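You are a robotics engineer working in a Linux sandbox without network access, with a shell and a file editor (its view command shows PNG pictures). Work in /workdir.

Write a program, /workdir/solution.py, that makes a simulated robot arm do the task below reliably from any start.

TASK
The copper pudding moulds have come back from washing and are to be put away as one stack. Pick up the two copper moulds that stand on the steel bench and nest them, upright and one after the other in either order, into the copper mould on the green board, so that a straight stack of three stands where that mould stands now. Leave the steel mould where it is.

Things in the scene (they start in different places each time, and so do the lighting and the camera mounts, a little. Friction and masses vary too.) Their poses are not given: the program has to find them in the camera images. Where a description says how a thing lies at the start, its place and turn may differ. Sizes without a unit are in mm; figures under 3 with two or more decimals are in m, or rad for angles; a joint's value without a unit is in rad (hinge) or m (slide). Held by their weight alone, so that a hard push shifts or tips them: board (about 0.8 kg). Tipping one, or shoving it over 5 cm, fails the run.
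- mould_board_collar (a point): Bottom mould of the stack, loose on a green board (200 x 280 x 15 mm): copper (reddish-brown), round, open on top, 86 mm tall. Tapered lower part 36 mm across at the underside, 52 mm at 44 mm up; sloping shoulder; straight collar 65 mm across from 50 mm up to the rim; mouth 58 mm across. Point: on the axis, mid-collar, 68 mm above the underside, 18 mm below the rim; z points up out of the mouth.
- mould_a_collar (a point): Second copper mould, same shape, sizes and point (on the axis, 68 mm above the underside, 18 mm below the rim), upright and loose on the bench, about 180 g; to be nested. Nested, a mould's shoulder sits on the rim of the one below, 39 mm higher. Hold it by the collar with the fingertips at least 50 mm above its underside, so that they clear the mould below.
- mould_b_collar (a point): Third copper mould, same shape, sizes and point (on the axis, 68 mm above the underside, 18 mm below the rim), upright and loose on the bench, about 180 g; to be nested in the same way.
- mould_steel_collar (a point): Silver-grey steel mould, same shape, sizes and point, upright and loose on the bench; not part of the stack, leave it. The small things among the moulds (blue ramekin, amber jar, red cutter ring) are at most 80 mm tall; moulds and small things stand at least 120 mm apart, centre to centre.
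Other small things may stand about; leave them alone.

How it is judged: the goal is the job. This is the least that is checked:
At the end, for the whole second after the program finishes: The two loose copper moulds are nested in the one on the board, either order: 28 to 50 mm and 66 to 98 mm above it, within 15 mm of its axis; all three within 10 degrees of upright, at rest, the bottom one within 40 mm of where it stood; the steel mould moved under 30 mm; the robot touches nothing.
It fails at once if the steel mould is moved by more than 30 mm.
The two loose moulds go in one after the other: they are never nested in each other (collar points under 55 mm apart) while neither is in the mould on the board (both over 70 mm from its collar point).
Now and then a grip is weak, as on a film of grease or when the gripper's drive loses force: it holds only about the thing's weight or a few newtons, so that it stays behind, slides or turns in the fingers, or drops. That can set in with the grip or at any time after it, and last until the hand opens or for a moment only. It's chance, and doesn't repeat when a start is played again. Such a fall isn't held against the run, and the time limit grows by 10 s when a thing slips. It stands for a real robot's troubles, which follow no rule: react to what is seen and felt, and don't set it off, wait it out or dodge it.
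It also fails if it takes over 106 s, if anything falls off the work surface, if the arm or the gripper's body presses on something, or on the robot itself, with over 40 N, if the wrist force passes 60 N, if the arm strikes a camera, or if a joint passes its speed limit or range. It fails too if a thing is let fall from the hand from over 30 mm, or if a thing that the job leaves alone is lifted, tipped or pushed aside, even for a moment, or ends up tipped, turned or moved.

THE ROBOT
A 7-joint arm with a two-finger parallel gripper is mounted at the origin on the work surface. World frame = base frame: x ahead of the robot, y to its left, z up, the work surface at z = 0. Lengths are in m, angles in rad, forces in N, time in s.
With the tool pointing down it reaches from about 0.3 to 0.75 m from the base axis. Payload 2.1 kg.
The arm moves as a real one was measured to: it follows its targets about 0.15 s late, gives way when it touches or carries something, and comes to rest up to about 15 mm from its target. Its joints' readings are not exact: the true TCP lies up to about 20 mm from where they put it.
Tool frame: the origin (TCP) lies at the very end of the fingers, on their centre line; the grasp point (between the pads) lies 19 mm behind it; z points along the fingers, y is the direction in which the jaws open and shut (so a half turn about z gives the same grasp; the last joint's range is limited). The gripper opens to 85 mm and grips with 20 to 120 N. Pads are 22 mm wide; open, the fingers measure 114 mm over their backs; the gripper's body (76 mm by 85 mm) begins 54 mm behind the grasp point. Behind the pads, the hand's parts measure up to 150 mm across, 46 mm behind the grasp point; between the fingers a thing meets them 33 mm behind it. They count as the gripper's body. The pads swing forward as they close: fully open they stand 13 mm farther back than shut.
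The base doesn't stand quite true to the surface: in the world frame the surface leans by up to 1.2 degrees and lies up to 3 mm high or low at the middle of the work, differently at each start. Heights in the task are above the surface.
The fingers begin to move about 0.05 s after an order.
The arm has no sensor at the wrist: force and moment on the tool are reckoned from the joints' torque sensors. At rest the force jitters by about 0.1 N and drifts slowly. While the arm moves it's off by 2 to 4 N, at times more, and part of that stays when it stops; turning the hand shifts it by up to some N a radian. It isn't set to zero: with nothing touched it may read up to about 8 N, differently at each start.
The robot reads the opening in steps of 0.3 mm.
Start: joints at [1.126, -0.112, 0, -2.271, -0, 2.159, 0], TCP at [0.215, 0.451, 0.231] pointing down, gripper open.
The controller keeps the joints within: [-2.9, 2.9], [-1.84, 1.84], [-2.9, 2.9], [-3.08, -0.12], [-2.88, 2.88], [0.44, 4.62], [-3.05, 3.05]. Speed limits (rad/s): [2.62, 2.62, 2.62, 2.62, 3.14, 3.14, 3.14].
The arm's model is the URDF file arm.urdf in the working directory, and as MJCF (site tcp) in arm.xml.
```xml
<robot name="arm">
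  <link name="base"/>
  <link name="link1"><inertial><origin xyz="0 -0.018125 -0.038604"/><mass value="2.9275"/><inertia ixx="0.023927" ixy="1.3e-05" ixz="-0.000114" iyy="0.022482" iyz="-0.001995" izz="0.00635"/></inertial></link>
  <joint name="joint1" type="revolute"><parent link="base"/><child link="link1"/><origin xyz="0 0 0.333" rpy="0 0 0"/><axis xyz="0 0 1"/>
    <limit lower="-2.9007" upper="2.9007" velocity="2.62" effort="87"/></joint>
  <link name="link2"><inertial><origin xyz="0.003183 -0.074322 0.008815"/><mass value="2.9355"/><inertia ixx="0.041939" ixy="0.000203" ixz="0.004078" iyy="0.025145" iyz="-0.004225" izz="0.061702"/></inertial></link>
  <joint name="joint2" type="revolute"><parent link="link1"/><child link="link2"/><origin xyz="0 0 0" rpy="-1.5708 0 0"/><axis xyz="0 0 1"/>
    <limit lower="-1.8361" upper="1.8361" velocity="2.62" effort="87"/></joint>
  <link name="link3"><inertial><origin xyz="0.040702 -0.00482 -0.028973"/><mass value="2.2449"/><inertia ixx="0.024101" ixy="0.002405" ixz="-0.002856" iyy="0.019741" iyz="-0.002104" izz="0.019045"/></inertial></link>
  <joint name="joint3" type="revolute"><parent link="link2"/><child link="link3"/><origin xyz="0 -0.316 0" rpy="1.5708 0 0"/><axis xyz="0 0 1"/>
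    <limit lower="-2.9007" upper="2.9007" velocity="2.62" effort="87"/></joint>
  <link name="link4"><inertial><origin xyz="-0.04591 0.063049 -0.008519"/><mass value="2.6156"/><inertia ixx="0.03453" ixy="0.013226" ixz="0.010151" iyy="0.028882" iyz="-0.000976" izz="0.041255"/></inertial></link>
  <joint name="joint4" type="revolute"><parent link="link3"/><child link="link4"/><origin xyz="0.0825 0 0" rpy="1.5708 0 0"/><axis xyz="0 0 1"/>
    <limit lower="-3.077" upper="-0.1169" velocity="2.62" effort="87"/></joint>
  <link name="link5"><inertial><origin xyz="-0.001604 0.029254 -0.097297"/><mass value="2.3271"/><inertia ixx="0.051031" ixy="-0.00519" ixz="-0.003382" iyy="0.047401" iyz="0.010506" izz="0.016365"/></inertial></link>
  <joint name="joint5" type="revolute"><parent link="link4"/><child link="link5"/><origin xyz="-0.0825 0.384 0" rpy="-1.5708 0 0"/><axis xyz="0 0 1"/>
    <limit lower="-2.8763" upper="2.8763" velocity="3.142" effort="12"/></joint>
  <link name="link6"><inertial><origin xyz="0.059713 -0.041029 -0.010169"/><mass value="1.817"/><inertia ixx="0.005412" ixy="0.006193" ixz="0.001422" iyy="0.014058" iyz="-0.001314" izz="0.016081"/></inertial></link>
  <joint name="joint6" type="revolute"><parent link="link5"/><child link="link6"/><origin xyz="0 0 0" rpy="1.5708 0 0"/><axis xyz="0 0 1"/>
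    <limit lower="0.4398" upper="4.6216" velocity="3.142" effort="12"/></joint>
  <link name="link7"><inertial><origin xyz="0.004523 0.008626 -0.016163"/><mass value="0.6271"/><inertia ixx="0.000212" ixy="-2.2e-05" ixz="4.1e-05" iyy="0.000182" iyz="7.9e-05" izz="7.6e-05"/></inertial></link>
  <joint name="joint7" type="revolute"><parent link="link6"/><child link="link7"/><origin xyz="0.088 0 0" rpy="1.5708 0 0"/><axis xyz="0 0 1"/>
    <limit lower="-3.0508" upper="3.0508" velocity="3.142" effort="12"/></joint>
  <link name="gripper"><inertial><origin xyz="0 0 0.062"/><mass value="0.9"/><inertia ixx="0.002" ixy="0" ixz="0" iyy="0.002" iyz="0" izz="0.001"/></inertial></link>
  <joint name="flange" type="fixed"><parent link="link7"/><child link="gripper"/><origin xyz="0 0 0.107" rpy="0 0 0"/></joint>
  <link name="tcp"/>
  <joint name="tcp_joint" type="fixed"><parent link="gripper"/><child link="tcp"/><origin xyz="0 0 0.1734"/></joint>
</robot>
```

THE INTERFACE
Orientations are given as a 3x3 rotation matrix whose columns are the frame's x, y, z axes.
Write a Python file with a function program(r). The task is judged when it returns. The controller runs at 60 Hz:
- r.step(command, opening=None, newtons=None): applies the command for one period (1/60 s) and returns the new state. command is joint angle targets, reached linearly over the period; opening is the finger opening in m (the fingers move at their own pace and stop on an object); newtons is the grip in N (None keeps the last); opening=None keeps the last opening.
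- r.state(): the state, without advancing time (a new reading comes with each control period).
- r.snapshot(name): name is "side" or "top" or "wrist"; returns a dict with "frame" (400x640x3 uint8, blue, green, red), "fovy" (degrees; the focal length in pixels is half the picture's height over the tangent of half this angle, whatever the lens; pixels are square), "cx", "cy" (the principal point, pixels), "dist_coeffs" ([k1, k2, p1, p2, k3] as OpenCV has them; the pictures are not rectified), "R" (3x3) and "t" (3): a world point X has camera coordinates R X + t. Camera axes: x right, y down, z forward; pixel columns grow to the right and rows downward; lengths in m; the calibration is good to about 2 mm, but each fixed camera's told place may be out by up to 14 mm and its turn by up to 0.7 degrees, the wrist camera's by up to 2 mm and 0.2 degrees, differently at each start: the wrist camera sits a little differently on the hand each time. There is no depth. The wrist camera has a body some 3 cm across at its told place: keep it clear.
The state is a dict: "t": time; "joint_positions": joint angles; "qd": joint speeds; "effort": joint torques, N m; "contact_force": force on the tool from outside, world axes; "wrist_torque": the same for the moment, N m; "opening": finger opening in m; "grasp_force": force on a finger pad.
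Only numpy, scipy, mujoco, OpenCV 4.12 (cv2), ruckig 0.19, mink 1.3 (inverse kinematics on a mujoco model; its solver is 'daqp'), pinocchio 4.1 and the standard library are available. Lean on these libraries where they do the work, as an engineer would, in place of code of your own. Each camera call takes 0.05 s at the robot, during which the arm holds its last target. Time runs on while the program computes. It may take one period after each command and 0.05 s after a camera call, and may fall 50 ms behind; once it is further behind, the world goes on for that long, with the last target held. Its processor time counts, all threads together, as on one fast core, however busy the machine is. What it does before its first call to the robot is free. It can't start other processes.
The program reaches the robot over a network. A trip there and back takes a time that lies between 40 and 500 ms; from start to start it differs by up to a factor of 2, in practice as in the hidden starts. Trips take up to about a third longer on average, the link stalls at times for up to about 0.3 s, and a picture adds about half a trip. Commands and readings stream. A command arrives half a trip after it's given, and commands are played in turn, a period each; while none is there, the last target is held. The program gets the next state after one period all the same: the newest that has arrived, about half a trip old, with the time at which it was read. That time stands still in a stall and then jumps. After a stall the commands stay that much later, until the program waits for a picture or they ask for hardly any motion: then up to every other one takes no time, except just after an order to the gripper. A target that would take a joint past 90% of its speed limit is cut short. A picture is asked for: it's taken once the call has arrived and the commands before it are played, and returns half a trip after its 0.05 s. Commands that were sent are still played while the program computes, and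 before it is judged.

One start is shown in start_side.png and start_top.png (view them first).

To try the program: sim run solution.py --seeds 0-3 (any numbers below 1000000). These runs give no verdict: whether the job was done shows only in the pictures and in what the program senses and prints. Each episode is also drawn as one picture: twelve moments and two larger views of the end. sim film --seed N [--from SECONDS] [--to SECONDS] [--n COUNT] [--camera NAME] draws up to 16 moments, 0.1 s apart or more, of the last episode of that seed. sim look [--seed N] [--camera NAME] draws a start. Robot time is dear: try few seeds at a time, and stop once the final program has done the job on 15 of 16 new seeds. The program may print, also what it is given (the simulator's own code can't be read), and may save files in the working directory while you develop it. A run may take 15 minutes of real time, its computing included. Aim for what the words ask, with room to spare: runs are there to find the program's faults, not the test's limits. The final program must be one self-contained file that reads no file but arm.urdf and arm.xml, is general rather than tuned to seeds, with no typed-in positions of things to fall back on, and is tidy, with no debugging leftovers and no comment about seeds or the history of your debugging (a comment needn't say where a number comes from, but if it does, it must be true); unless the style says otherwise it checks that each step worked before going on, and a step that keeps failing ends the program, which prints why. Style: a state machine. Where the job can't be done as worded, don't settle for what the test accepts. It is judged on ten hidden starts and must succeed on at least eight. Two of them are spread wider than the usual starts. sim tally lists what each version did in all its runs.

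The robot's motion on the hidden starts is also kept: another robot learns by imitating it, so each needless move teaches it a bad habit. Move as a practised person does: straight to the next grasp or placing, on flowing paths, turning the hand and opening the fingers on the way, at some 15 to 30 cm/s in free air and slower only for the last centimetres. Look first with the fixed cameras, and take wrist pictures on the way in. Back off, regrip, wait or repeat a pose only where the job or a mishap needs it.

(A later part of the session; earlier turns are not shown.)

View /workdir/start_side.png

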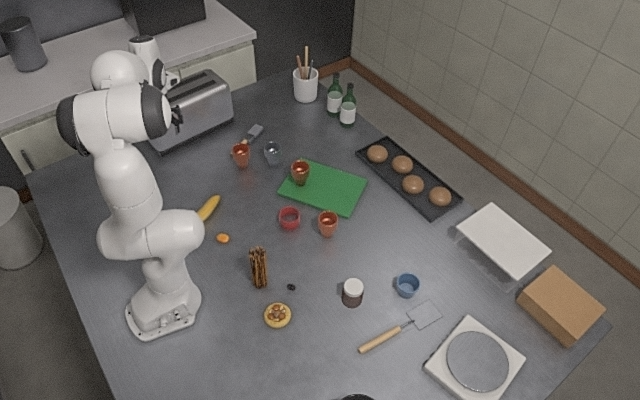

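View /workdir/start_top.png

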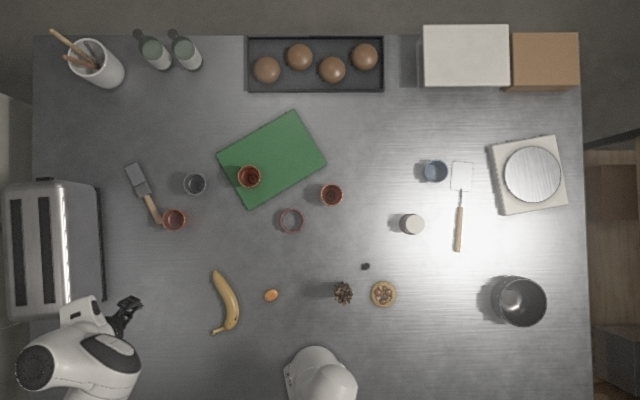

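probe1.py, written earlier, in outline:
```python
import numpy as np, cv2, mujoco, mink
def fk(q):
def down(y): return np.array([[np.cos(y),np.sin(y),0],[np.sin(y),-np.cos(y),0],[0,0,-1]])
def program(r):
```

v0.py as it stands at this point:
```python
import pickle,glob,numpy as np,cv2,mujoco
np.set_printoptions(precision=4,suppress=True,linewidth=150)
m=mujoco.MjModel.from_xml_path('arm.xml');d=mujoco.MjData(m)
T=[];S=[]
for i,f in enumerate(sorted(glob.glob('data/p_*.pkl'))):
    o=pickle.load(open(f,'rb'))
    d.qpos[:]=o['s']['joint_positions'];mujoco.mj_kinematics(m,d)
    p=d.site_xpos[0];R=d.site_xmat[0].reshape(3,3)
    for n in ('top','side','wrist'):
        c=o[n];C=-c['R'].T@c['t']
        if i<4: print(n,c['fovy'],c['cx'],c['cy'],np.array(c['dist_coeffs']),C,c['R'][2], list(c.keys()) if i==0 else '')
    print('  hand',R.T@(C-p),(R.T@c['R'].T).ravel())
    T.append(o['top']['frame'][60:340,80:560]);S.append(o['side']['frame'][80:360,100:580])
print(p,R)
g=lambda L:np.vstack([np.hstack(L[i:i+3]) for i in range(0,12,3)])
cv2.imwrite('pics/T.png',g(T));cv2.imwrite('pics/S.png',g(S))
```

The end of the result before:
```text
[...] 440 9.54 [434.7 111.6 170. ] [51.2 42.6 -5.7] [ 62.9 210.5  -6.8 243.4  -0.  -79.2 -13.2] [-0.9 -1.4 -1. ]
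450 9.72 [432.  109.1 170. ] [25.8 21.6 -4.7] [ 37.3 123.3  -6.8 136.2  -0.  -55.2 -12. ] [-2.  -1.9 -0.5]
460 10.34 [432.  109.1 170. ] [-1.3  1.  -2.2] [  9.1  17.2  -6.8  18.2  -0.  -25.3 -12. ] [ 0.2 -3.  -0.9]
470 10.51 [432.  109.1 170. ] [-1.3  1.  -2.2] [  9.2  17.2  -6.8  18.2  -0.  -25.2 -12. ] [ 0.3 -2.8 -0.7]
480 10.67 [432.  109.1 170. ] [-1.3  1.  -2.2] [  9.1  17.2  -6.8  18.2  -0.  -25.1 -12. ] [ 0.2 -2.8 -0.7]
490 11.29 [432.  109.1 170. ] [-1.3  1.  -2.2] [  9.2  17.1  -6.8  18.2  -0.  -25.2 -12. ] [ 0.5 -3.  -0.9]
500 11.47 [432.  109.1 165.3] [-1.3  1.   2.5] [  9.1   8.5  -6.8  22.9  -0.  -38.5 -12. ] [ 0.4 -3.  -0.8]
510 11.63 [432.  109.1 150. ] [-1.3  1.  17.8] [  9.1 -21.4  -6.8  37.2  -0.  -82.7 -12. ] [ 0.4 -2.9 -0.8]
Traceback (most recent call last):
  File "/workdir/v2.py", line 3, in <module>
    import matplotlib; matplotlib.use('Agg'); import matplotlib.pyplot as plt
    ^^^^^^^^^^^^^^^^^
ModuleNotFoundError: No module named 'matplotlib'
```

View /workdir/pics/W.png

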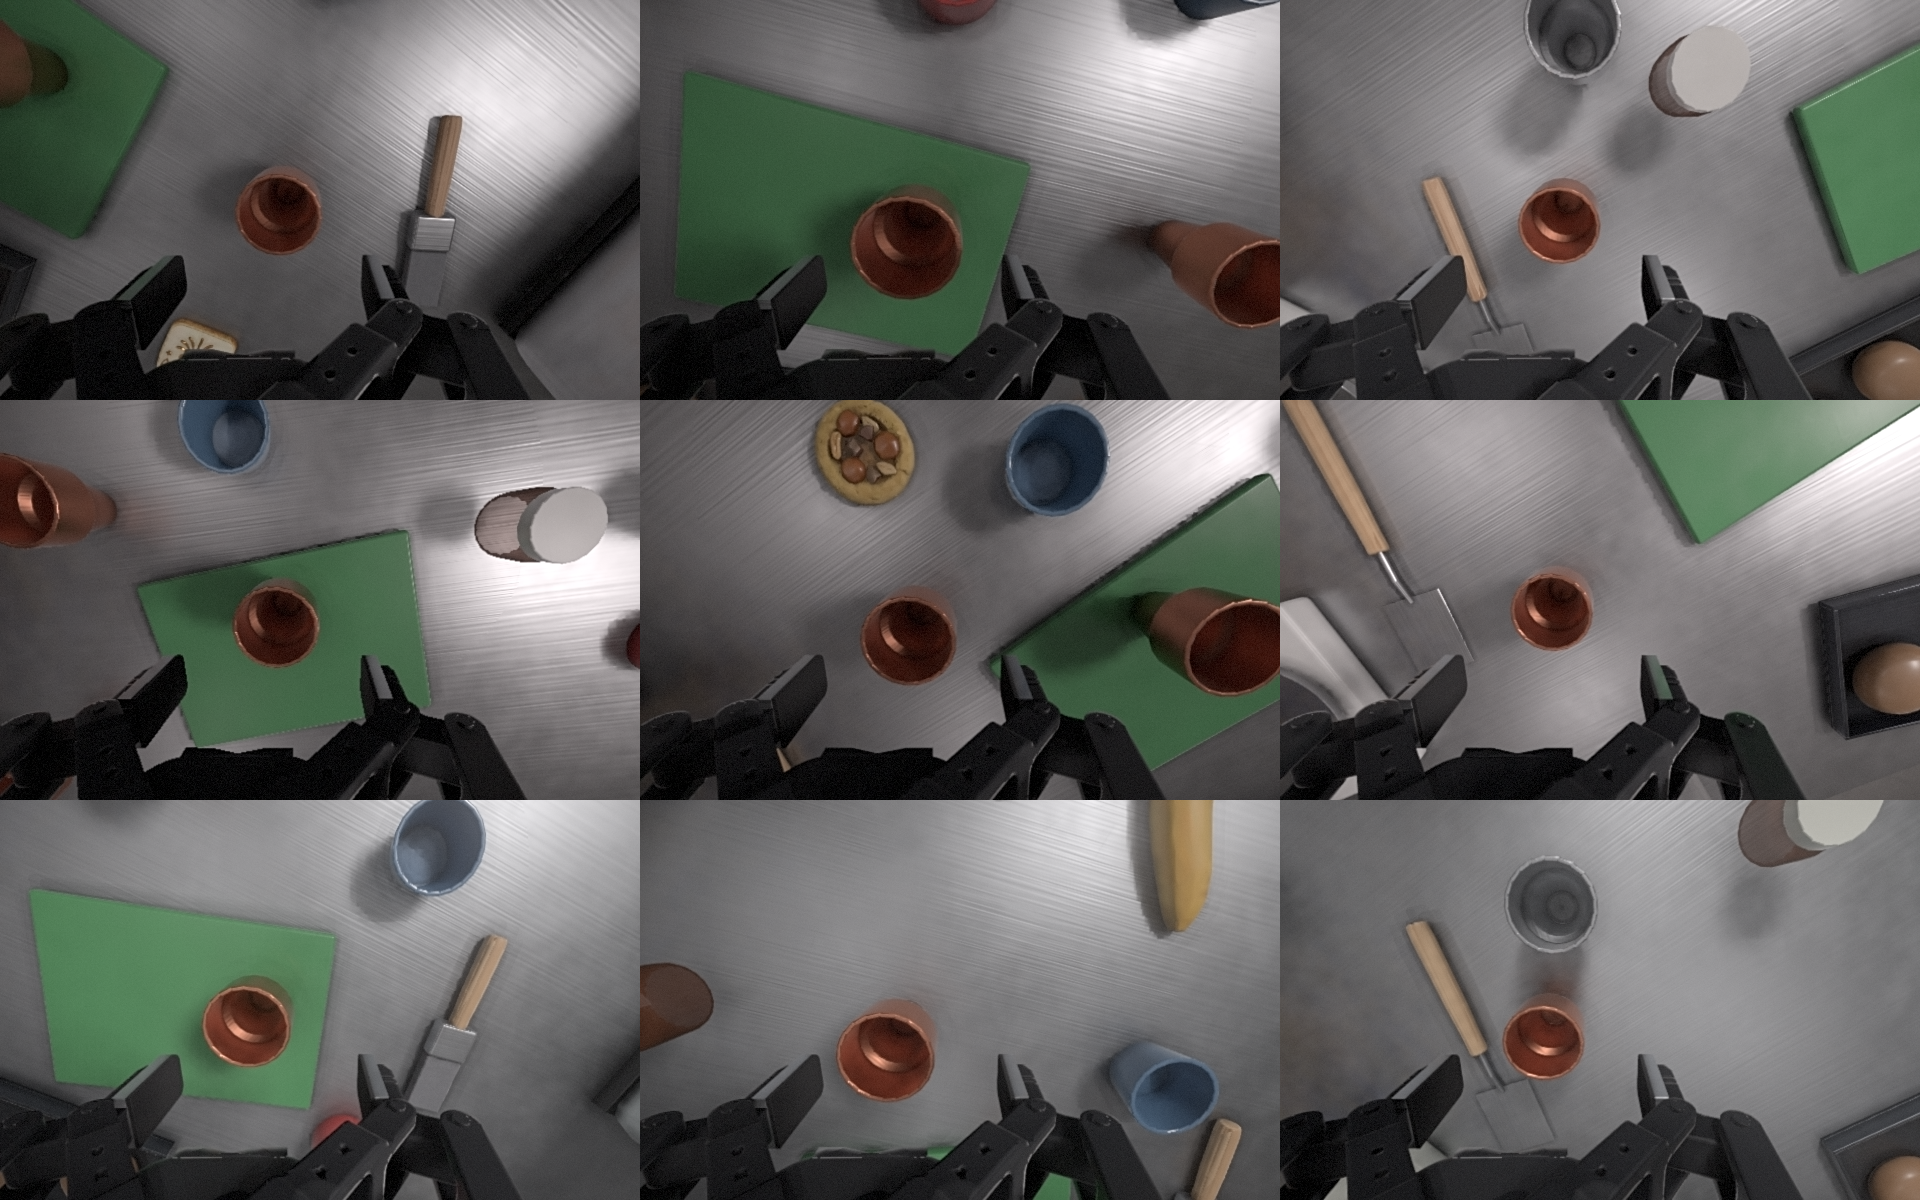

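```bash
cd /workdir; cat > ident.py <<'E'
import pickle,glob,sys,numpy as np,mujoco
from scipy.optimize import least_squares
from scipy.signal import savgol_filter
np.set_printoptions(precision=3,suppress=True,linewidth=170)
m=mujoco.MjModel.from_xml_path('arm.xml');m.opt.gravity[:]=0;d=mujoco.MjData(m)
segs=[]
for f in sys.argv[1:]:
    L=pickle.load(open(f,'rb'));cuts=sorted(set([k for _,k,_,_ in L['snaps']]+[len(L['steps'])]))
    for a,b in zip(cuts,cuts[1:]):
        if b-a<70: continue
        S=L['steps'][a:b];qc=np.array([s[0] for s in S]);t=np.array([s[2]['t'] for s in S]);i=np.arange(len(S))/60
        tc=i+np.median(t-i);tu,ix=np.unique(t,return_index=True)
        q=np.array([S[k][2]['joint_positions'] for k in ix]);v=np.array([S[k][2]['qd'] for k in ix])
        tg=np.arange(tu[0],tu[-1],1/60);I=lambda A:np.array([np.interp(tg,tu,c) for c in A.T]).T
        q,v=I(q),I(v);acc=savgol_filter(v,11,2,deriv=1,delta=1/60,axis=0);J=[];T=[]
        for k in range(len(tg)):
            d.qpos[:]=q[k];d.qvel[:]=v[k];d.qacc[:]=acc[k];mujoco.mj_inverse(m,d);T.append(d.qfrc_inverse.copy())
            jp=np.zeros((3,7));jr=np.zeros((3,7));mujoco.mj_jacSite(m,d,jp,jr,0);
            jf=np.zeros((3,7));mujoco.mj_jac(m,d,jf,jr,d.xpos[-1],m.nbody-1);J.append(np.vstack([jp,jf,jr]))
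        segs.append((tc,qc,tg,q,v,np.array(T),np.array(J)))
K0=np.array([40,30,50,25,35,25,10.]);D0=np.array([4,6,5,5,3,2,1.])
def res(x,o):
    Kq,Dq,F,B=x[:7],x[7:14],x[14:21],x[21:28];kx,kr,dx,dr=x[28:32];R=[]
    for (tc,qc,tg,q,v,T,J),dl in zip(segs,x[32:]):
        e=np.array([np.interp(tg,tc+dl,c) for c in qc.T]).T-q;J=J[:,[o,o+1,o+2,6,7,8]]
        w=np.einsum('nij,nj->ni',J,e)*np.repeat([kx,kr],3)-np.einsum('nij,nj->ni',J,v)*np.repeat([dx,dr],3)
        r=Kq*e-Dq*v+np.einsum('nij,ni->nj',J,w)-T-F*np.sign(v)-B
        R.append(r[abs(v)>.015])
    return np.concatenate(R+[(Kq-K0)*PR,(Dq-D0)*.05,B*.3,(F-.5)*.05])
for PR in (10,.05):
  for o in (0,3):
    x=least_squares(res,np.r_[K0,D0,np.ones(7)*.5,np.zeros(7),400,15,37,2,np.ones(len(segs))*.25],args=(o,),loss='soft_l1',f_scale=.1,x_scale='jac')
    print(PR,o,x.cost,np.median(abs(x.fun)));x=x.x;print(x[:28].reshape(4,7),x[28:32],x[32:],sep='\n')
E
python ident.py data/r_*.pkl
```

```text
10 0 117.02754705200105 0.18565241319102735
[[40.001 30.011 50.     6.023 35.    24.997 10.   ]
 [ 8.829  5.407  1.23   2.831  3.     3.788  1.988]
 [ 0.321  0.527  0.373  0.389  0.5    0.589  0.071]
 [ 0.07  -0.377  0.306  0.293  0.    -0.028 -0.021]]
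[180.143  -7.339  18.431  -0.954]
[ 0.229  0.157  0.221  0.165  0.216 -4.462  0.213  0.21   0.192  0.216  0.177  0.234  0.164  0.208  0.292  0.265  0.272  0.244  0.314  0.233  0.399]
10 3 61.362586107513174 0.08086057891076803
[[39.999 29.999 50.    24.994 35.    24.996  9.999]
 [ 5.951  6.146  0.056  6.165  3.     2.432  1.235]
 [ 0.777  1.018  0.837  0.698  0.5    0.713  0.282]
 [-0.083 -1.118 -0.179  0.556  0.    -0.045  0.086]]
[578.611   5.754  35.904   0.937]
[0.297 0.274 0.295 0.277 0.281 0.276 0.283 0.285 0.297 0.291 0.281 0.298 0.276 0.299 0.362 0.369 0.345 0.345 0.391 0.348 0.388]
0.05 0 78.03318513577334 0.17788566703439473
[[ 54.307  49.838  51.497 -11.266  35.     31.86  -11.636]
 [ 11.583   8.016   3.841  -0.348   3.      4.205  -1.047]
 [  0.454   0.912   0.705   0.239   0.5     0.722  -0.529]
 [  0.16   -0.618   0.066   0.363  -0.     -0.052   0.028]]
[246.291 -11.376  21.691  -2.659]
[0.254 0.21  0.245 0.203 0.238 0.217 0.241 0.235 0.237 0.243 0.23  0.252 0.213 0.243 0.317 0.307 0.299 0.288 0.338 0.285 0.404]
0.05 3 56.89174425610644 0.0797908246785326
[[ -3.52   21.836  48.675   8.432  35.     20.502 -11.221]
 [  1.58    4.842  -0.576   3.108   3.      2.119  -1.14 ]
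 [  0.45    0.852   0.806   0.518   0.5     0.583  -0.192]
 [ -0.018  -1.024  -0.164   0.621  -0.     -0.009   0.052]]
[548.101   4.57   42.502  -0.029]
[ 0.287  0.263  0.284  0.267  0.27   0.267  0.278  0.277  0.289  0.282  0.278  0.292  0.266 68.12   0.352  0.356  0.337  0.339  0.381  0.338  0.379]
```

```bash
cd /workdir; mkdir -p old; mv data/r_* old/; cat > probe2.py <<'E'
import numpy as np
def program(r):
    q0=r.state()['joint_positions'].copy(); r.snapshot('top'); rng=np.random.default_rng()
    cur=q0
    for c in (np.array([.4,-.1,0,-2.0,0,1.9,0]),np.array([-.1,.4,0,-1.45,0,1.85,.3])):
      for k in range(9):
        g=c+rng.uniform(-1,1,7)*[.15,.08,.1,.12,.25,.25,.4]*(1 if k%3==0 else .4); N=int(60*(1.8 if k==0 else rng.uniform(.7,1.4)))
        for i in range(N+(0 if k%2 else 25)):
            s=min(1,(i+1)/N);s=s**3*(10-15*s+6*s*s); r.step(cur+(g-cur)*s)
        cur=g
        if k%3==2: r.snapshot('wrist')
E
cat probe2.py rec.py > dev.py; sim run dev.py --seeds 3-4; python ident.py data/r_*.pkl
```

```text
seed 3: ran (28.06 s)
  peaks (forces smoothed over 0.04 s; joint_speed as a share of its limit): {'wrist_N': 2.16, 'joint_speed': 0.33}
  printed:
    log /workdir/data/r_14894347879.pkl
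seed 4: ran (28.81 s)
  peaks (forces smoothed over 0.04 s; joint_speed as a share of its limit): {'wrist_N': 1.47, 'joint_speed': 0.26}
  printed:
    log /workdir/data/r_14894320478.pkl
seed 3 drawn, picture: /workdir/pics/film_17_3.png
seed 4 drawn, picture: /workdir/pics/film_17_4.png
2 run
10 0 240.81403466242188 0.1892322572870151
[[40.004 30.008 49.991 24.988 34.991 24.905  4.306]
 [ 7.863  6.028 10.595  6.489  6.757  4.262  0.861]
 [ 0.514  0.427  0.451  0.559  0.641  0.806  0.076]
 [-0.125 -0.403  0.002  0.202  0.002 -0.133  0.009]]
[180.512  -1.004  22.328  -0.219]
[0.279 0.25  0.269 0.287 0.3   0.279 0.232 0.224 0.239 0.239 0.26  0.206]
10 3 103.51979165553749 0.0805665206200336
[[40.    29.999 49.998 24.997 34.998 24.993  9.993]
 [ 5.314  6.734  6.163  5.344  4.078  2.316  1.244]
 [ 0.816  0.991  0.68   0.87   0.72   0.838  0.414]
 [-0.269 -1.196 -0.274  0.699  0.029 -0.052  0.053]]
[603.641  10.793  36.811   1.554]
[0.364 0.345 0.336 0.355 0.347 0.34  0.316 0.313 0.302 0.313 0.311 0.313]
0.05 0 158.83377468416617 0.10363611744153023
[[26.923 32.169  9.077  4.97  -4.358 -0.317 -0.132]
 [ 6.291  8.24   3.319  2.244 -0.961 -0.085 -0.019]
 [ 0.376  0.324  0.051  0.162  0.024  0.111  0.015]
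 [-0.113 -0.132 -0.058  0.081 -0.013  0.009  0.002]]
[91.019  0.842 18.382  0.209]
[0.203 0.127 0.172 0.204 0.225 0.174 0.163 0.105 0.096 0.164 0.172 0.051]
0.05 3 89.71228189467806 0.0717759363112353
[[30.328 25.702 28.612 15.38   5.806 15.062  0.385]
 [ 4.22   5.689  4.306  4.106  0.904  1.813  0.14 ]
 [ 0.655  0.773  0.44   0.612  0.211  0.515  0.125]
 [-0.226 -0.885 -0.222  0.539 -0.004 -0.009  0.017]]
[461.175   6.178  40.929   0.931]
[0.339 0.317 0.308 0.33  0.315 0.311 0.29  0.285 0.271 0.288 0.283 0.282]
```

```bash
cd /workdir; cat > ident2.py <<'E'
import pickle,glob,sys,numpy as np,mujoco
from multiprocessing import Pool
from scipy.optimize import least_squares
np.set_printoptions(precision=3,suppress=True,linewidth=170)
m=mujoco.MjModel.from_xml_path('arm.xml');m.opt.gravity[:]=0;m.opt.timestep=1/240;d=mujoco.MjData(m)
m.dof_solimp[:,:2]=.999; m.dof_solref[:,0]=.01
from probe1 import fk
segs=[]
for f in sys.argv[1:]:
    L=pickle.load(open(f,'rb'));cuts=sorted(set([k for _,k,_,_ in L['snaps']]+[len(L['steps'])]))
    for a,b in zip(cuts,cuts[1:]):
        if b-a<100: continue
        S=L['steps'][a:b];qc=np.array([s[0] for s in S]);t=np.array([s[2]['t'] for s in S]);i=np.arange(len(S))/60
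        tc=i+np.median(t-i);tu,ix=np.unique(t,return_index=True)
        segs.append((tc,qc,tu,np.array([S[k][2]['joint_positions'] for k in ix]),S[0][2]['qd']))
K0=np.array([40,30,50,25,35,25,10.]);D0=np.array([4,6,5,5,3,2,1.])
def sim(x,dl,seg):
    tc,qc,tu,q,v0=seg;Kq,Dq,F,B=x[:7],x[7:14],x[14:21],x[21:28];kx,kr,dx,dr,w=x[28:33]
    m.dof_frictionloss[:]=abs(F);m.dof_damping[:]=Dq;mujoco.mj_resetData(m,d);d.qpos[:]=q[0];d.qvel[:]=v0
    tg=np.arange(tu[0],tu[-1]+.01,1/240);C=np.array([np.interp(tg,tc+dl,c) for c in qc.T]).T;J=np.zeros((6,7));Q=np.zeros((len(tg),7));kk=np.repeat([kx,kr],3);dd=np.repeat([dx,dr],3)
    for k in range(len(tg)):
        mujoco.mj_step1(m,d);Q[k]=d.qpos;mujoco.mj_jacBody(m,d,J[:3],J[3:],m.nbody-1);e=C[k]-d.qpos
        d.qfrc_applied[:]=Kq*e+J.T@(kk*(J@e)-dd*(J@d.qvel))-B-w*J[2];mujoco.mj_step2(m,d)
    return np.array([np.interp(tu,tg,c) for c in Q.T]).T-q
def res(x):
    return np.concatenate([sim(x,dl,s)[::2].ravel()*1e3 for s,dl in zip(segs,x[33:])]+[(x[:7]/K0-1)*30,x[21:28]*10])
def jac(x):
    h=np.maximum(abs(x)*.01,.004);X=[x+np.eye(len(x))[i]*h[i] for i in range(len(x))];R=P.map(res,[x]+X)
    return np.array([(r-R[0])/hh for r,hh in zip(R[1:],h)]).T
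P=Pool(4)
x0=np.r_[K0,D0,.8,1,.7,.85,.7,.8,.4,np.zeros(7),650,13,37,2,2,np.ones(len(segs))*.32]
o=least_squares(res,x0,jac,loss='soft_l1',f_scale=1,x_scale='jac',max_nfev=18);x=o.x
print(o.cost,np.median(abs(o.fun)));print(x[:28].reshape(4,7),x[28:33],x[33:],sep='\n')
for s,dl in zip(segs,x[33:]):
    e=sim(x,dl,s);E=np.array([fk(a+b)[0]-fk(a)[0] for a,b in zip(s[3],e)]);print(e.std(0)*1e3,E.mean(0)*1e3,E.std(0)*1e3)
np.save('id.npy',x)
E
export OMP_NUM_THREADS=1; time python ident2.py data/r_*.pkl old/r_14757901836.pkl
```

```text
4854.062599334926 0.3599874057295984
[[37.5877 34.1489 47.8232 21.9595 36.8093 26.2084  9.9761]
 [ 4.6607  6.8492  5.2062  5.2194  3.5642  2.0411  0.9692]
 [ 0.7959  1.2733  0.7055  0.9871  0.79    0.916   0.466 ]
 [-0.2752  0.2437 -0.3085 -0.6293  0.0393 -0.3066  0.052 ]]
[756.231   13.6432  39.5752   1.8885   3.0447]
[0.3748 0.3554 0.3519 0.368  0.3622 0.3551 0.3274 0.3268 0.3174 0.3256 0.3276 0.3251 0.3755 0.3596 0.4068]
[ 3.2222  0.8224  0.584   2.3074 10.7055  0.7258  3.3248] [ 0.8605 -1.4572  0.338 ] [2.2891 3.5726 1.0728]
[0.2997 1.1086 0.4247 0.5838 0.4268 1.2212 1.6354] [ 0.0577 -0.2884  0.2272] [0.2356 0.181  0.5386]
[0.9714 0.6458 0.4827 0.5834 1.2687 1.3573 0.9563] [-0.3028 -0.1029 -0.0017] [0.7753 0.6944 0.2828]
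[1.894  0.9285 1.0672 1.5474 2.7307 0.1913 6.6273] [-0.0679 -0.7162  0.1491] [0.3805 2.5861 0.6305]
[0.3233 0.5453 0.3667 0.7915 1.2697 0.7307 1.8838] [0.0029 0.1889 0.0181] [0.1815 0.3431 0.5137]
[0.3913 0.307  0.5675 0.2208 0.5353 0.3556 2.1331] [0.2    0.3262 0.0522] [0.1073 0.17   0.2429]
[1.6811 0.8309 0.5226 0.9876 0.2129 0.7787 0.8004] [ 0.2775 -0.4129  0.145 ] [0.6823 0.7157 0.6786]
[0.555  0.7545 0.4639 0.8937 0.5566 0.9156 1.6902] [-0.1451  0.1256 -0.5218] [0.4697 0.4693 0.6189]
[0.4992 1.3479 0.74   0.6828 1.3072 1.5491 2.0518] [ 0.2569 -0.3846  0.0376] [0.3562 0.5678 0.5853]
[0.4981 0.2501 0.2989 0.3433 0.6848 0.3117 1.0717] [-0.      0.1948 -0.2697] [0.1163 0.3675 0.1565]
[0.3046 0.551  0.3912 0.4141 1.0135 0.546  1.0479] [ 0.1255 -0.3006 -0.0754] [0.1317 0.5338 0.269 ]
[0.506  0.9801 0.5052 1.8793 0.428  1.0178 1.0803] [-0.0154  0.2556  0.1384] [0.3451 0.2107 0.3162]
[1.1655 0.9038 0.8884 0.3538 0.0143 0.0838 0.6267] [-0.1283 -0.0952  0.0781] [0.3925 0.2972 0.3957]
[0.2767 0.991  0.1167 0.9732 0.0063 0.6685 0.0973] [ 0.0858 -0.1145  0.4783] [0.2496 0.2674 0.5505]
[4.0698 2.8559 0.6029 1.3554 0.0061 2.4463 1.0356] [-0.135   0.7405 -0.4449] [0.5854 1.8189 1.3784]

real	1m17.693s
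user	4m34.423s
sys	0m0.270s
```

```bash
cd /workdir; cat > v3.py <<'E'
import pickle,glob,numpy as np,cv2
ims=[]
for f in sorted(glob.glob('old/r_*.pkl')):
    L=pickle.load(open(f,'rb'));W=[s for s in L['snaps'] if s[0]=='wrist']
    ims+=[cv2.resize(W[i][2]['frame'][160:310,195:345],None,fx=3.5,fy=3.5,interpolation=cv2.INTER_CUBIC) for i in (2,5,8)]
cv2.imwrite('pics/W.png',np.vstack([np.hstack(ims[i:i+3]) for i in (0,3,6)]))
E
python v3.py
```

View /workdir/pics/W.png

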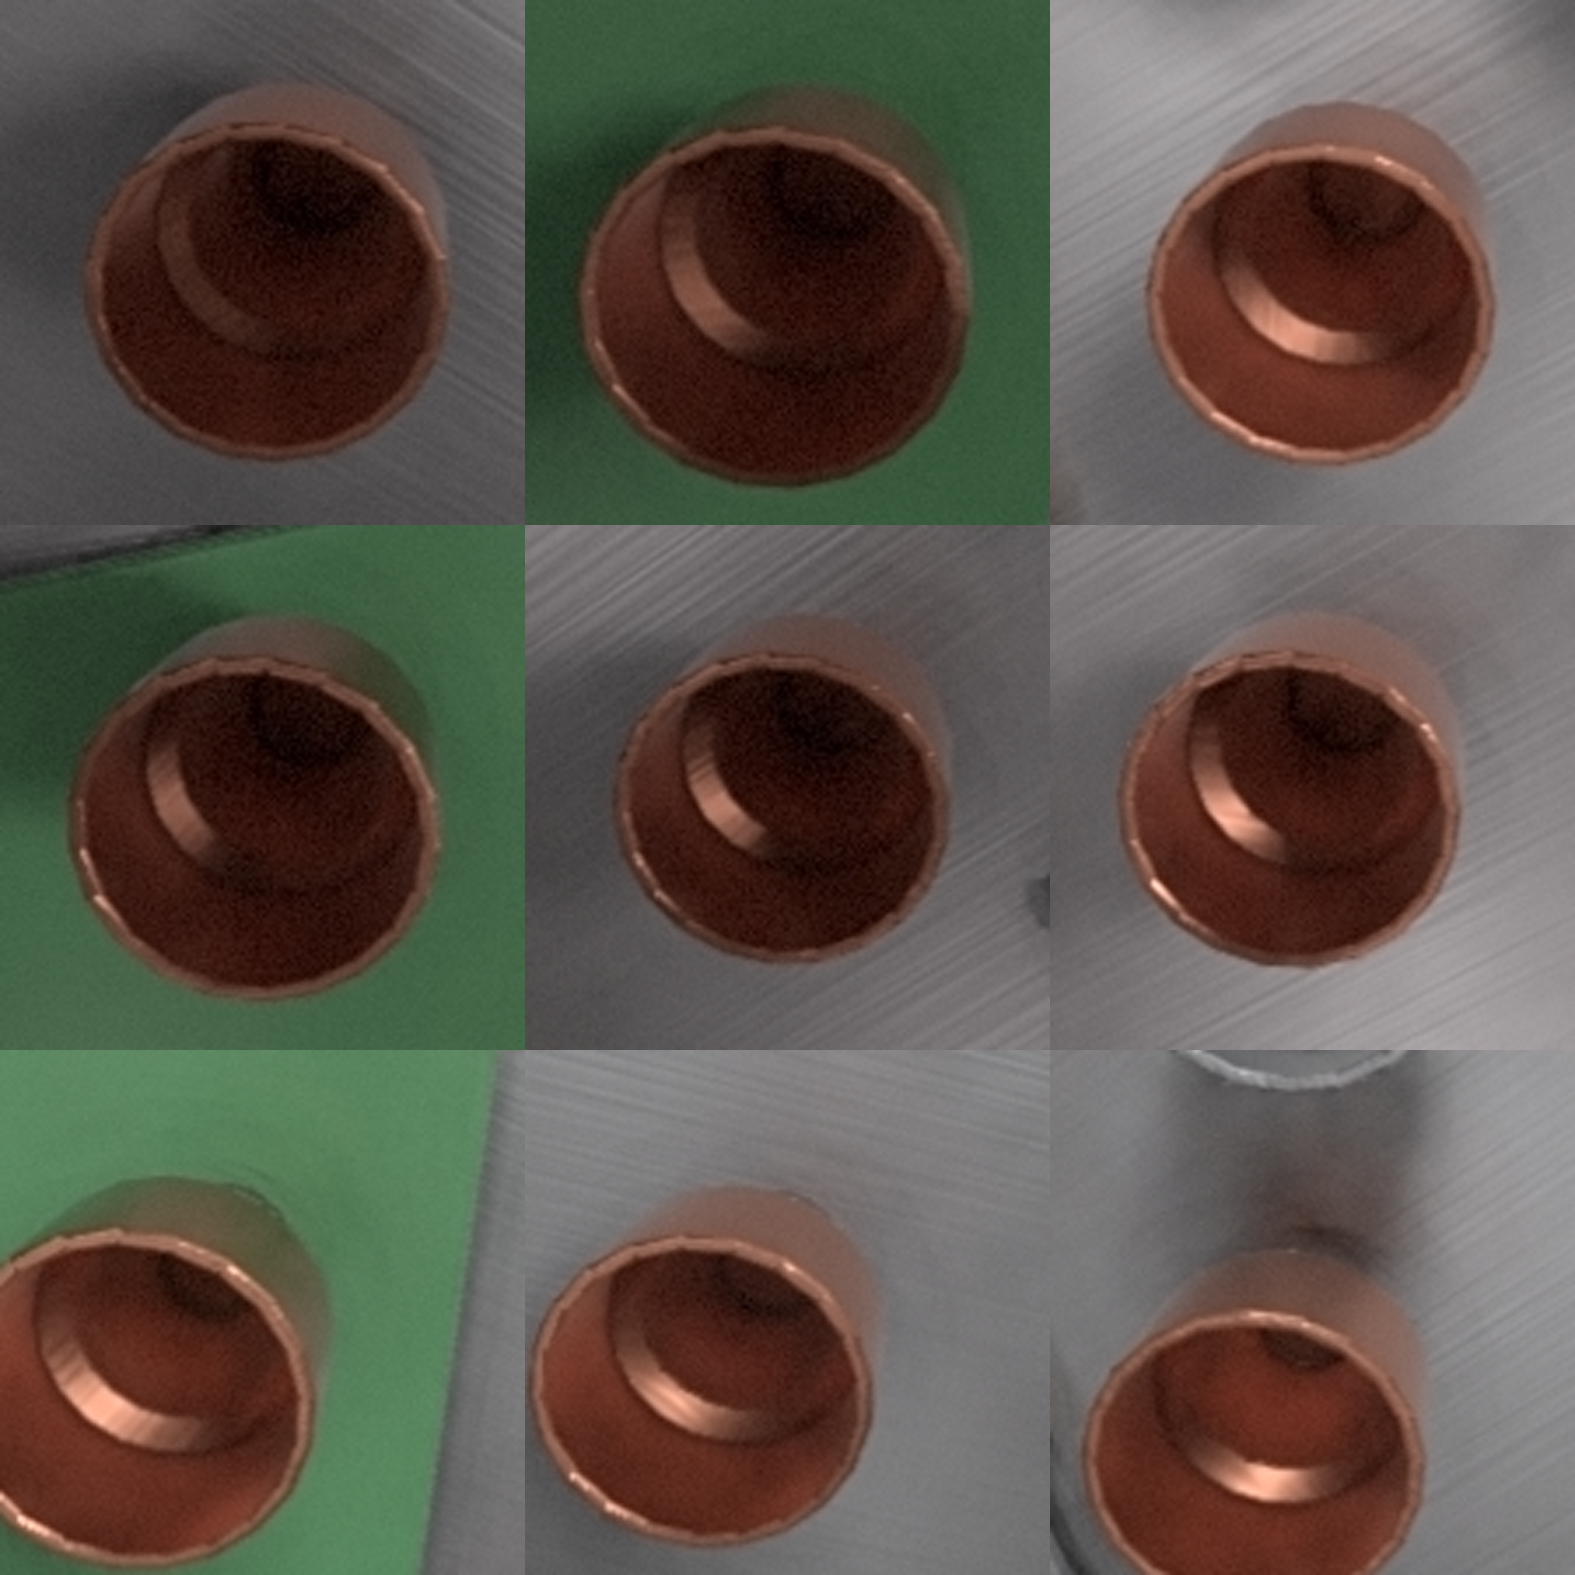

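```bash
cd /workdir; cat > p1_head.py <<'E'
"""Nest the two loose copper moulds in the copper mould on the green board.

The fixed cameras find the moulds roughly. One wrist picture on the way in to each
grasp and each placing measures the rims relative to the hand, which cancels the errors
of the joint readings. A state machine runs the job and deals with slips.
"""
from dataclasses import dataclass

import cv2
import mink
import mujoco
import numpy as np
from ruckig import InputParameter, Ruckig, Trajectory
from scipy.optimize import least_squares
from scipy.spatial.transform import Rotation

cv2.setNumThreads(1)

DT = 1 / 60
UP = np.array([0.0, 0.0, 1.0])

# The mould, the board and the hand (m).
HEIGHT = 0.086
COLLAR_RADIUS = 0.0325
MOUTH_RADIUS = 0.0292       # where the dark inside meets the bright rim in a picture
PROFILE = [(0.0, 0.018), (0.044, 0.026), (0.050, COLLAR_RADIUS), (HEIGHT, COLLAR_RADIUS)]
NEST_RISE = 0.039
BOARD = 0.015
OPEN = 0.085
GRIP_DEPTH = 0.033          # TCP below the rim: the fingertips are then well over 50 mm up
GRIP_NEWTONS = 50

E
cat > p2_vision.py <<'E'

# ---------------------------------------------------------------- seeing

def unit(v):
    return v / np.linalg.norm(v)


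def circle(centre, axis, radius, count=48):
    """Points of a circle in space; radius may be an array of shape (k, 1, 1)."""
    u = unit(np.cross(axis, [0.6, 0.8, 0.0] if abs(axis[2]) > 0.1 else UP))
    angle = np.arange(count)[:, None] * 2 * np.pi / count
    return centre + radius * (np.cos(angle) * u + np.sin(angle) * np.cross(axis, u))


class Picture:
    """One camera frame with its calibration."""

    def __init__(self, shot):
        self.frame = shot["frame"]
        self.R, self.t = np.asarray(shot["R"]), np.asarray(shot["t"])
        self.eye = -self.R.T @ self.t
        f = self.frame.shape[0] / 2 / np.tan(np.radians(shot["fovy"]) / 2)
        self.K = np.array([[f, 0, shot["cx"]], [0, f, shot["cy"]], [0, 0, 1]])
        self.dist = np.asarray(shot["dist_coeffs"], float)

    def project(self, points):
        """Pixels of world points. Faster than cv2.projectPoints, which also makes Jacobians."""
        c = (points @ self.R.T + self.t).astype(np.float32)
        x, y = (np.clip(c[..., i] / np.maximum(c[..., 2], 1e-3), -1.5, 1.5) for i in (0, 1))
        k1, k2, p1, p2, k3 = self.dist
        r2 = x * x + y * y
        gain = 1 + r2 * (k1 + r2 * (k2 + r2 * k3))
        u = x * gain + 2 * p1 * x * y + p2 * (r2 + 2 * x * x)
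        v = y * gain + 2 * p2 * x * y + p1 * (r2 + 2 * y * y)
        return (np.stack([u, v], -1) * self.K[0, 0] + self.K[:2, 2]).astype(np.float32)

    def sample(self, image, points):
        """Values of an image-sized array at a (rows, columns, 3) array of world points."""
        return cv2.remap(image, self.project(points), None, cv2.INTER_LINEAR)

    def at_height(self, point, z):
        """The point at height z on the line of sight through a point."""
        return self.eye + (point - self.eye) * (z - self.eye[2]) / (point[2] - self.eye[2])

    def colours(self):
        """Smoothed blue, green and red planes, balanced so that the steel bench is grey."""
        image = cv2.GaussianBlur(self.frame.astype(np.float32), (0, 0), 1.0) + 2
        some = image[::8, ::8].reshape(-1, 3)
        some = some[(np.ptp(some, axis=1) < 0.25 * some[:, 1]) & (some[:, 1] > 40)]
        tint = np.median(some / some[:, 1:2], axis=0) if len(some) else np.ones(3)
        return [plane / np.float32(k) for plane, k in zip(cv2.split(image), tint)]

    def copper(self):
        """How much each pixel looks like copper, 0 to 1: reddish, and neither red nor tan."""
        b, g, r = self.colours()
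        redness = (r - g) / (r + g)
        hue = (g - b) / np.maximum(r - b, 1)
        return np.clip((redness - 0.05) / 0.08, 0, 1) * np.clip((0.18 - abs(hue - 0.25)) / 0.08, 0, 1)

    def green(self):
        b, g, r = self.colours()
        return (g > 1.15 * np.maximum(r, b)).astype(np.float32)

    def outline(self, rim, axis):
        """Pixel polygon that encloses a mould."""
        rings = [circle(rim + (h - HEIGHT) * axis, axis, radius, 24) for h, radius in PROFILE]
        return cv2.convexHull(self.project(np.vstack(rings)))


def level_grid(centre, half_x, half_y, cell):
    """A level grid of world points, x down the rows and y along the columns."""
    x, y = np.meshgrid(np.arange(-half_x, half_x + cell / 2, cell),
                       np.arange(-half_y, half_y + cell / 2, cell), indexing="ij")
    return centre + np.stack([x, y, np.zeros_like(x)], -1)


def disc_mean(image, radius):
    """Mean of an image over a disc (radius in pixels) around each pixel."""
    kernel = cv2.getStructuringElement(cv2.MORPH_ELLIPSE, (2 * round(radius) + 1,) * 2)
    return cv2.filter2D(image, -1, kernel / np.float32(kernel.sum()), borderType=cv2.BORDER_CONSTANT)


def find_copper(top, side):
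    """Mould-sized copper things in the arm's reach, as points at collar height, best first."""
    cell = 0.004
    grid = level_grid(np.array([0.45, 0.0, 0.075]), 0.4, 0.7, cell)
    above = top.sample(top.copper(), grid)
    aslant = disc_mean(side.sample(side.copper(), grid), 0.024 / cell)
    score = disc_mean(above, 0.028 / cell) + 0.5 * cv2.dilate(aslant, np.ones((11, 11)))
    reach = np.linalg.norm(grid[..., :2], axis=-1)
    score[(reach < 0.25) | (reach > 0.85)] = 0
    found = []
    while score.max() > 0.55:
        best = np.unravel_index(score.argmax(), score.shape)
        distance = np.linalg.norm(grid - grid[best], axis=-1)
        weight = above * (distance < 0.04) + 1e-3 * (distance == 0)
        found.append(np.average(grid.reshape(-1, 3), axis=0, weights=weight.ravel()))
        score[distance < 0.075] = 0
    return found


def find_board(top):
    """The board's outline in world x, y, or None."""
    grid = level_grid(np.array([0.5, 0.0, BOARD]), 0.4, 0.7, 0.004)
    mask = (top.sample(top.green(), grid) > 0.5).astype(np.uint8)
    count, labels, stats, _ = cv2.connectedComponentsWithStats(mask)
    if count < 2:
        return None
    largest = labels == 1 + stats[1:, cv2.CC_STAT_AREA].argmax()
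    return cv2.convexHull(grid[largest][:, :2].astype(np.float32))


@dataclass
class Rim:
    centre: np.ndarray
    axis: np.ndarray
    seen: float             # share of the circle on which the edge was found


class RimFinder:
    """Measures mould rims in a wrist picture, by the edge between dark inside and bright rim."""

    def __init__(self, picture):
        self.picture = picture
        red = cv2.GaussianBlur(picture.frame[..., 2].astype(np.float32), (0, 0), 0.7)
        self.light = np.log(red + 15)
        b, g, r = picture.colours()
        self.reddish = np.clip(((r - g) / (r + g) - 0.06) / 0.08, 0, 1)
        self.visible = np.zeros_like(red)
        self.visible[3:-3, 3:-3] = 1

    def hide(self, rim):
        """Ignore the part of the picture that this mould covers."""
        polygon = self.picture.outline(rim.centre, rim.axis).astype(np.int32)
        cv2.fillConvexPoly(self.visible, polygon, 0)
        cv2.polylines(self.visible, [polygon], True, 0, 5)

    def search(self, guess, across, up_down):
        """The best level rim near a guess, by correlation with rings of several sizes."""
        pic, cell = self.picture, 0.001
        half = across + 0.042
        grid = level_grid(guess, half, half, cell)
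        light = cv2.GaussianBlur(pic.sample(self.light, grid), (0, 0), 0.8)
        reddish = cv2.GaussianBlur(pic.sample(self.reddish, grid), (0, 0), 1.5)
        weight = reddish * cv2.erode(pic.sample(self.visible, grid), np.ones((3, 3)))
        gx, gy = np.gradient(light)
        gain = weight / (np.hypot(gx, gy) + 0.06)
        gx, gy = gx * gain, gy * gain
        span = pic.eye[2] - guess[2]
        x, y = np.mgrid[-44:45, -44:45].astype(np.float32)
        radial = np.maximum(np.hypot(x, y), 1)
        allowed = np.linalg.norm(grid - guess, axis=-1) < across
        best = (-np.inf, guess)
        for radius in np.arange(span / (span + up_down), span / (span - up_down), 0.03) * MOUTH_RADIUS / cell:
            ring = np.exp(-0.5 * ((radial - radius) / 0.8) ** 2)
            ring = (ring / (ring.sum() * radial)).astype(np.float32)
            score = (cv2.filter2D(gx, -1, ring * x, borderType=cv2.BORDER_CONSTANT)
                     + cv2.filter2D(gy, -1, ring * y, borderType=cv2.BORDER_CONSTANT)) * allowed
            if score.max() > best[0]:
                point = grid[np.unravel_index(score.argmax(), score.shape)]
                best = (score.max(), pic.eye + (point - pic.eye) * MOUTH_RADIUS / (radius * cell))
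        return best[1]

    def edge_points(self, centre, axis, reach):
        """World points of the strongest outward brightening near a circle, and the spoke count."""
        pic, step, spokes = self.picture, 0.0002, 96
        radii = MOUTH_RADIUS + np.arange(-reach - 3 * step, reach + 3.5 * step, step)
        points = circle(centre, axis, radii[:, None, None], spokes)
        light = pic.sample(self.light, points)
        rise = light[6:] - light[:-6]
        peak, spoke = rise.argmax(0), np.arange(spokes)
        good = ((rise.max(0) > 0.07) & (peak > 0) & (peak < len(rise) - 1)
                & (pic.sample(self.visible, points).min(0) > 0.99)
                & (pic.sample(self.reddish, points)[peak, spoke] > 0.4))
        return points[peak + 3, spoke][good], spokes

    def fit(self, guess, across, up_down, pivot=None):
        """The rim near a guess, or None. It is level, unless it may have turned about a pivot axis."""
        eye = self.picture.eye

        def axis_of(x):
            return UP if pivot is None else Rotation.from_rotvec(pivot * x[3]).apply(UP)

        def misfit(x, rays):
            axis = axis_of(x)
            hits = eye + rays * ((x[:3] - eye) @ axis / (rays @ axis))[:, None]
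            size = np.linalg.norm(hits - x[:3], axis=1) - MOUTH_RADIUS
            return 1000 * size * start_span / (eye[2] - x[2])

        x = self.search(guess, across, up_down)
        start_span = eye[2] - x[2]
        if pivot is not None:
            x = np.append(x, 0.0)
        for reach in (0.0024, 0.0016, 0.0012):
            points, spokes = self.edge_points(x[:3], axis_of(x), reach)
            if len(points) < 0.25 * spokes:
                return None
            result = least_squares(misfit, x, args=(points - eye,), loss="soft_l1", f_scale=0.3,
                                   x_scale=0.01, max_nfev=10)
            x = result.x
        seen = np.count_nonzero(abs(result.fun) < 0.6) / spokes
        return Rim(x[:3], axis_of(x), seen) if seen > 0.3 else None

E
cat p1_head.py p2_vision.py > vis.py; cat > t1.py <<'E'
import pickle,glob,time
from vis import *
np.set_printoptions(precision=1,suppress=True,linewidth=170)
for f in sorted(glob.glob('data/p_*.pkl')):
    o=pickle.load(open(f,'rb'));t0=time.process_time();T,S=Picture(o['top']),Picture(o['side']);F=find_copper(T,S);B=find_board(T)
    print('%.3f'%(time.process_time()-t0),[(str(p[:2]*1e3),round(1e3*cv2.pointPolygonTest(B,tuple(p[:2]),True))) for p in F])
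for f in sorted(glob.glob('old/r_*.pkl')):
    L=pickle.load(open(f,'rb'));W=[s for s in L['snaps'] if s[0]=='wrist']
    F=find_copper(Picture(L['snaps'][0][2]),Picture(L['snaps'][1][2]));F.sort(key=lambda p:-p[1])
    for i,w in enumerate(W):
        t0=time.process_time();g=F[i//3]+[0,0,.011];r=RimFinder(Picture(w[2])).fit(g,.04,.03)
        print('%.3f'%(time.process_time()-t0),g*1e3,r.centre*1e3,r.seen)
E
python t1.py
```

```text
0.055 [('[ 492.7 -350.6]', -406), ('[432.  109.2]', -136), ('[605.2 267.8]', 60)]
0.050 [('[ 614.  -354.1]', -138), ('[ 362.1 -248.6]', -87), ('[476. -77.]', 46)]
0.049 [('[521.3 397.6]', -320), ('[513.7 211.1]', -135), ('[569.6 -81.5]', 55)]
0.048 [('[587.6 363. ]', -151), ('[ 506.4 -302.3]', -239), ('[610.4 135.5]', 67)]
0.050 [('[489.  409.1]', -256), ('[452.9  91.1]', -64), ('[607.  75.]', 75)]
0.049 [('[483.6 319.1]', -288), ('[423.4 -38.5]', -109), ('[725.6 -57.4]', 16)]
0.050 [('[ 460.  -342.7]', -227), ('[ 543.7 -176.4]', -56), ('[587.3 -42. ]', 75)]
0.050 [('[615.7 288.5]', -156), ('[ 481.5 -398.2]', -238), ('[577.8 -59. ]', 92)]
0.060 [('[602.6 354.3]', -176), ('[544.4 156.4]', -59), ('[679.8  65.7]', 95)]
0.066 [('[ 607.8 -361.7]', -127), ('[540.1  73.6]', -59), ('[ 621.9 -141.1]', 63)]
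0.065 [('[ 383.6 -321.5]', -143), ('[583.2 336.2]', -284), ('[ 647.3 -146. ]', 31)]
0.060 [('[644.1 267.9]', -180), ('[429.5 187.1]', -121), ('[578.6 -80.7]', 91)]
0.059 [587.6 363.   86. ] [594.3 356.5 100.6] 0.8645833333333334
0.055 [587.6 363.   86. ] [594.4 356.4 100.6] 0.875
0.072 [587.6 363.   86. ] [592.9 356.8 101. ] 0.8958333333333334
0.059 [610.4 135.5  86. ] [613.4 124.9 112.6] 0.875
0.052 [610.4 135.5  86. ] [613.4 124.9 112.4] 0.7916666666666666
0.060 [610.4 135.5  86. ] [612.1 126.  113. ] 0.8020833333333334
0.054 [ 506.4 -302.3   86. ] [ 509.5 -315.7   91.8] 0.9479166666666666
0.054 [ 506.4 -302.3   86. ] [ 509.4 -315.7   92. ] 1.0
0.060 [ 506.4 -302.3   86. ] [ 509.3 -314.1   92.2] 0.96875
0.053 [476. -77.  86.] [478.2 -87.9 103.9] 0.8333333333333334
0.055 [476. -77.  86.] [478.2 -88.  103.8] 0.84375
0.060 [476. -77.  86.] [477.3 -86.7 104.4] 0.90625
0.057 [ 362.1 -248.6   86. ] [ 361.2 -263.4   84.7] 0.90625
0.049 [ 362.1 -248.6   86. ] [ 361.2 -263.4   84.6] 0.8645833333333334
0.055 [ 362.1 -248.6   86. ] [ 361.4 -262.1   84.9] 0.875
0.050 [ 614.  -354.1   86. ] [ 611.5 -371.6   87.2] 0.90625
0.051 [ 614.  -354.1   86. ] [ 611.2 -371.5   87.4] 0.9270833333333334
0.057 [ 614.  -354.1   86. ] [ 611.  -370.2   87.8] 0.90625
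0.052 [605.2 267.8  86. ] [627.7 242.6 107.3] 0.8958333333333334
0.055 [605.2 267.8  86. ] [627.8 242.5 107.2] 0.9270833333333334
0.059 [605.2 267.8  86. ] [626.3 243.2 107.5] 0.8645833333333334
0.050 [432.  109.2  86. ] [454.8  87.2  91.6] 0.9375
0.050 [432.  109.2  86. ] [454.8  87.2  91.7] 0.9270833333333334
0.058 [432.  109.2  86. ] [453.6  88.4  92.1] 0.8229166666666666
0.052 [ 492.7 -350.6   86. ] [ 504.2 -386.2   94.5] 0.9583333333333334
0.051 [ 492.7 -350.6   86. ] [ 504.2 -386.3   94.4] 0.9375
0.058 [ 492.7 -350.6   86. ] [ 503.9 -384.7   94.8] 0.9375
```

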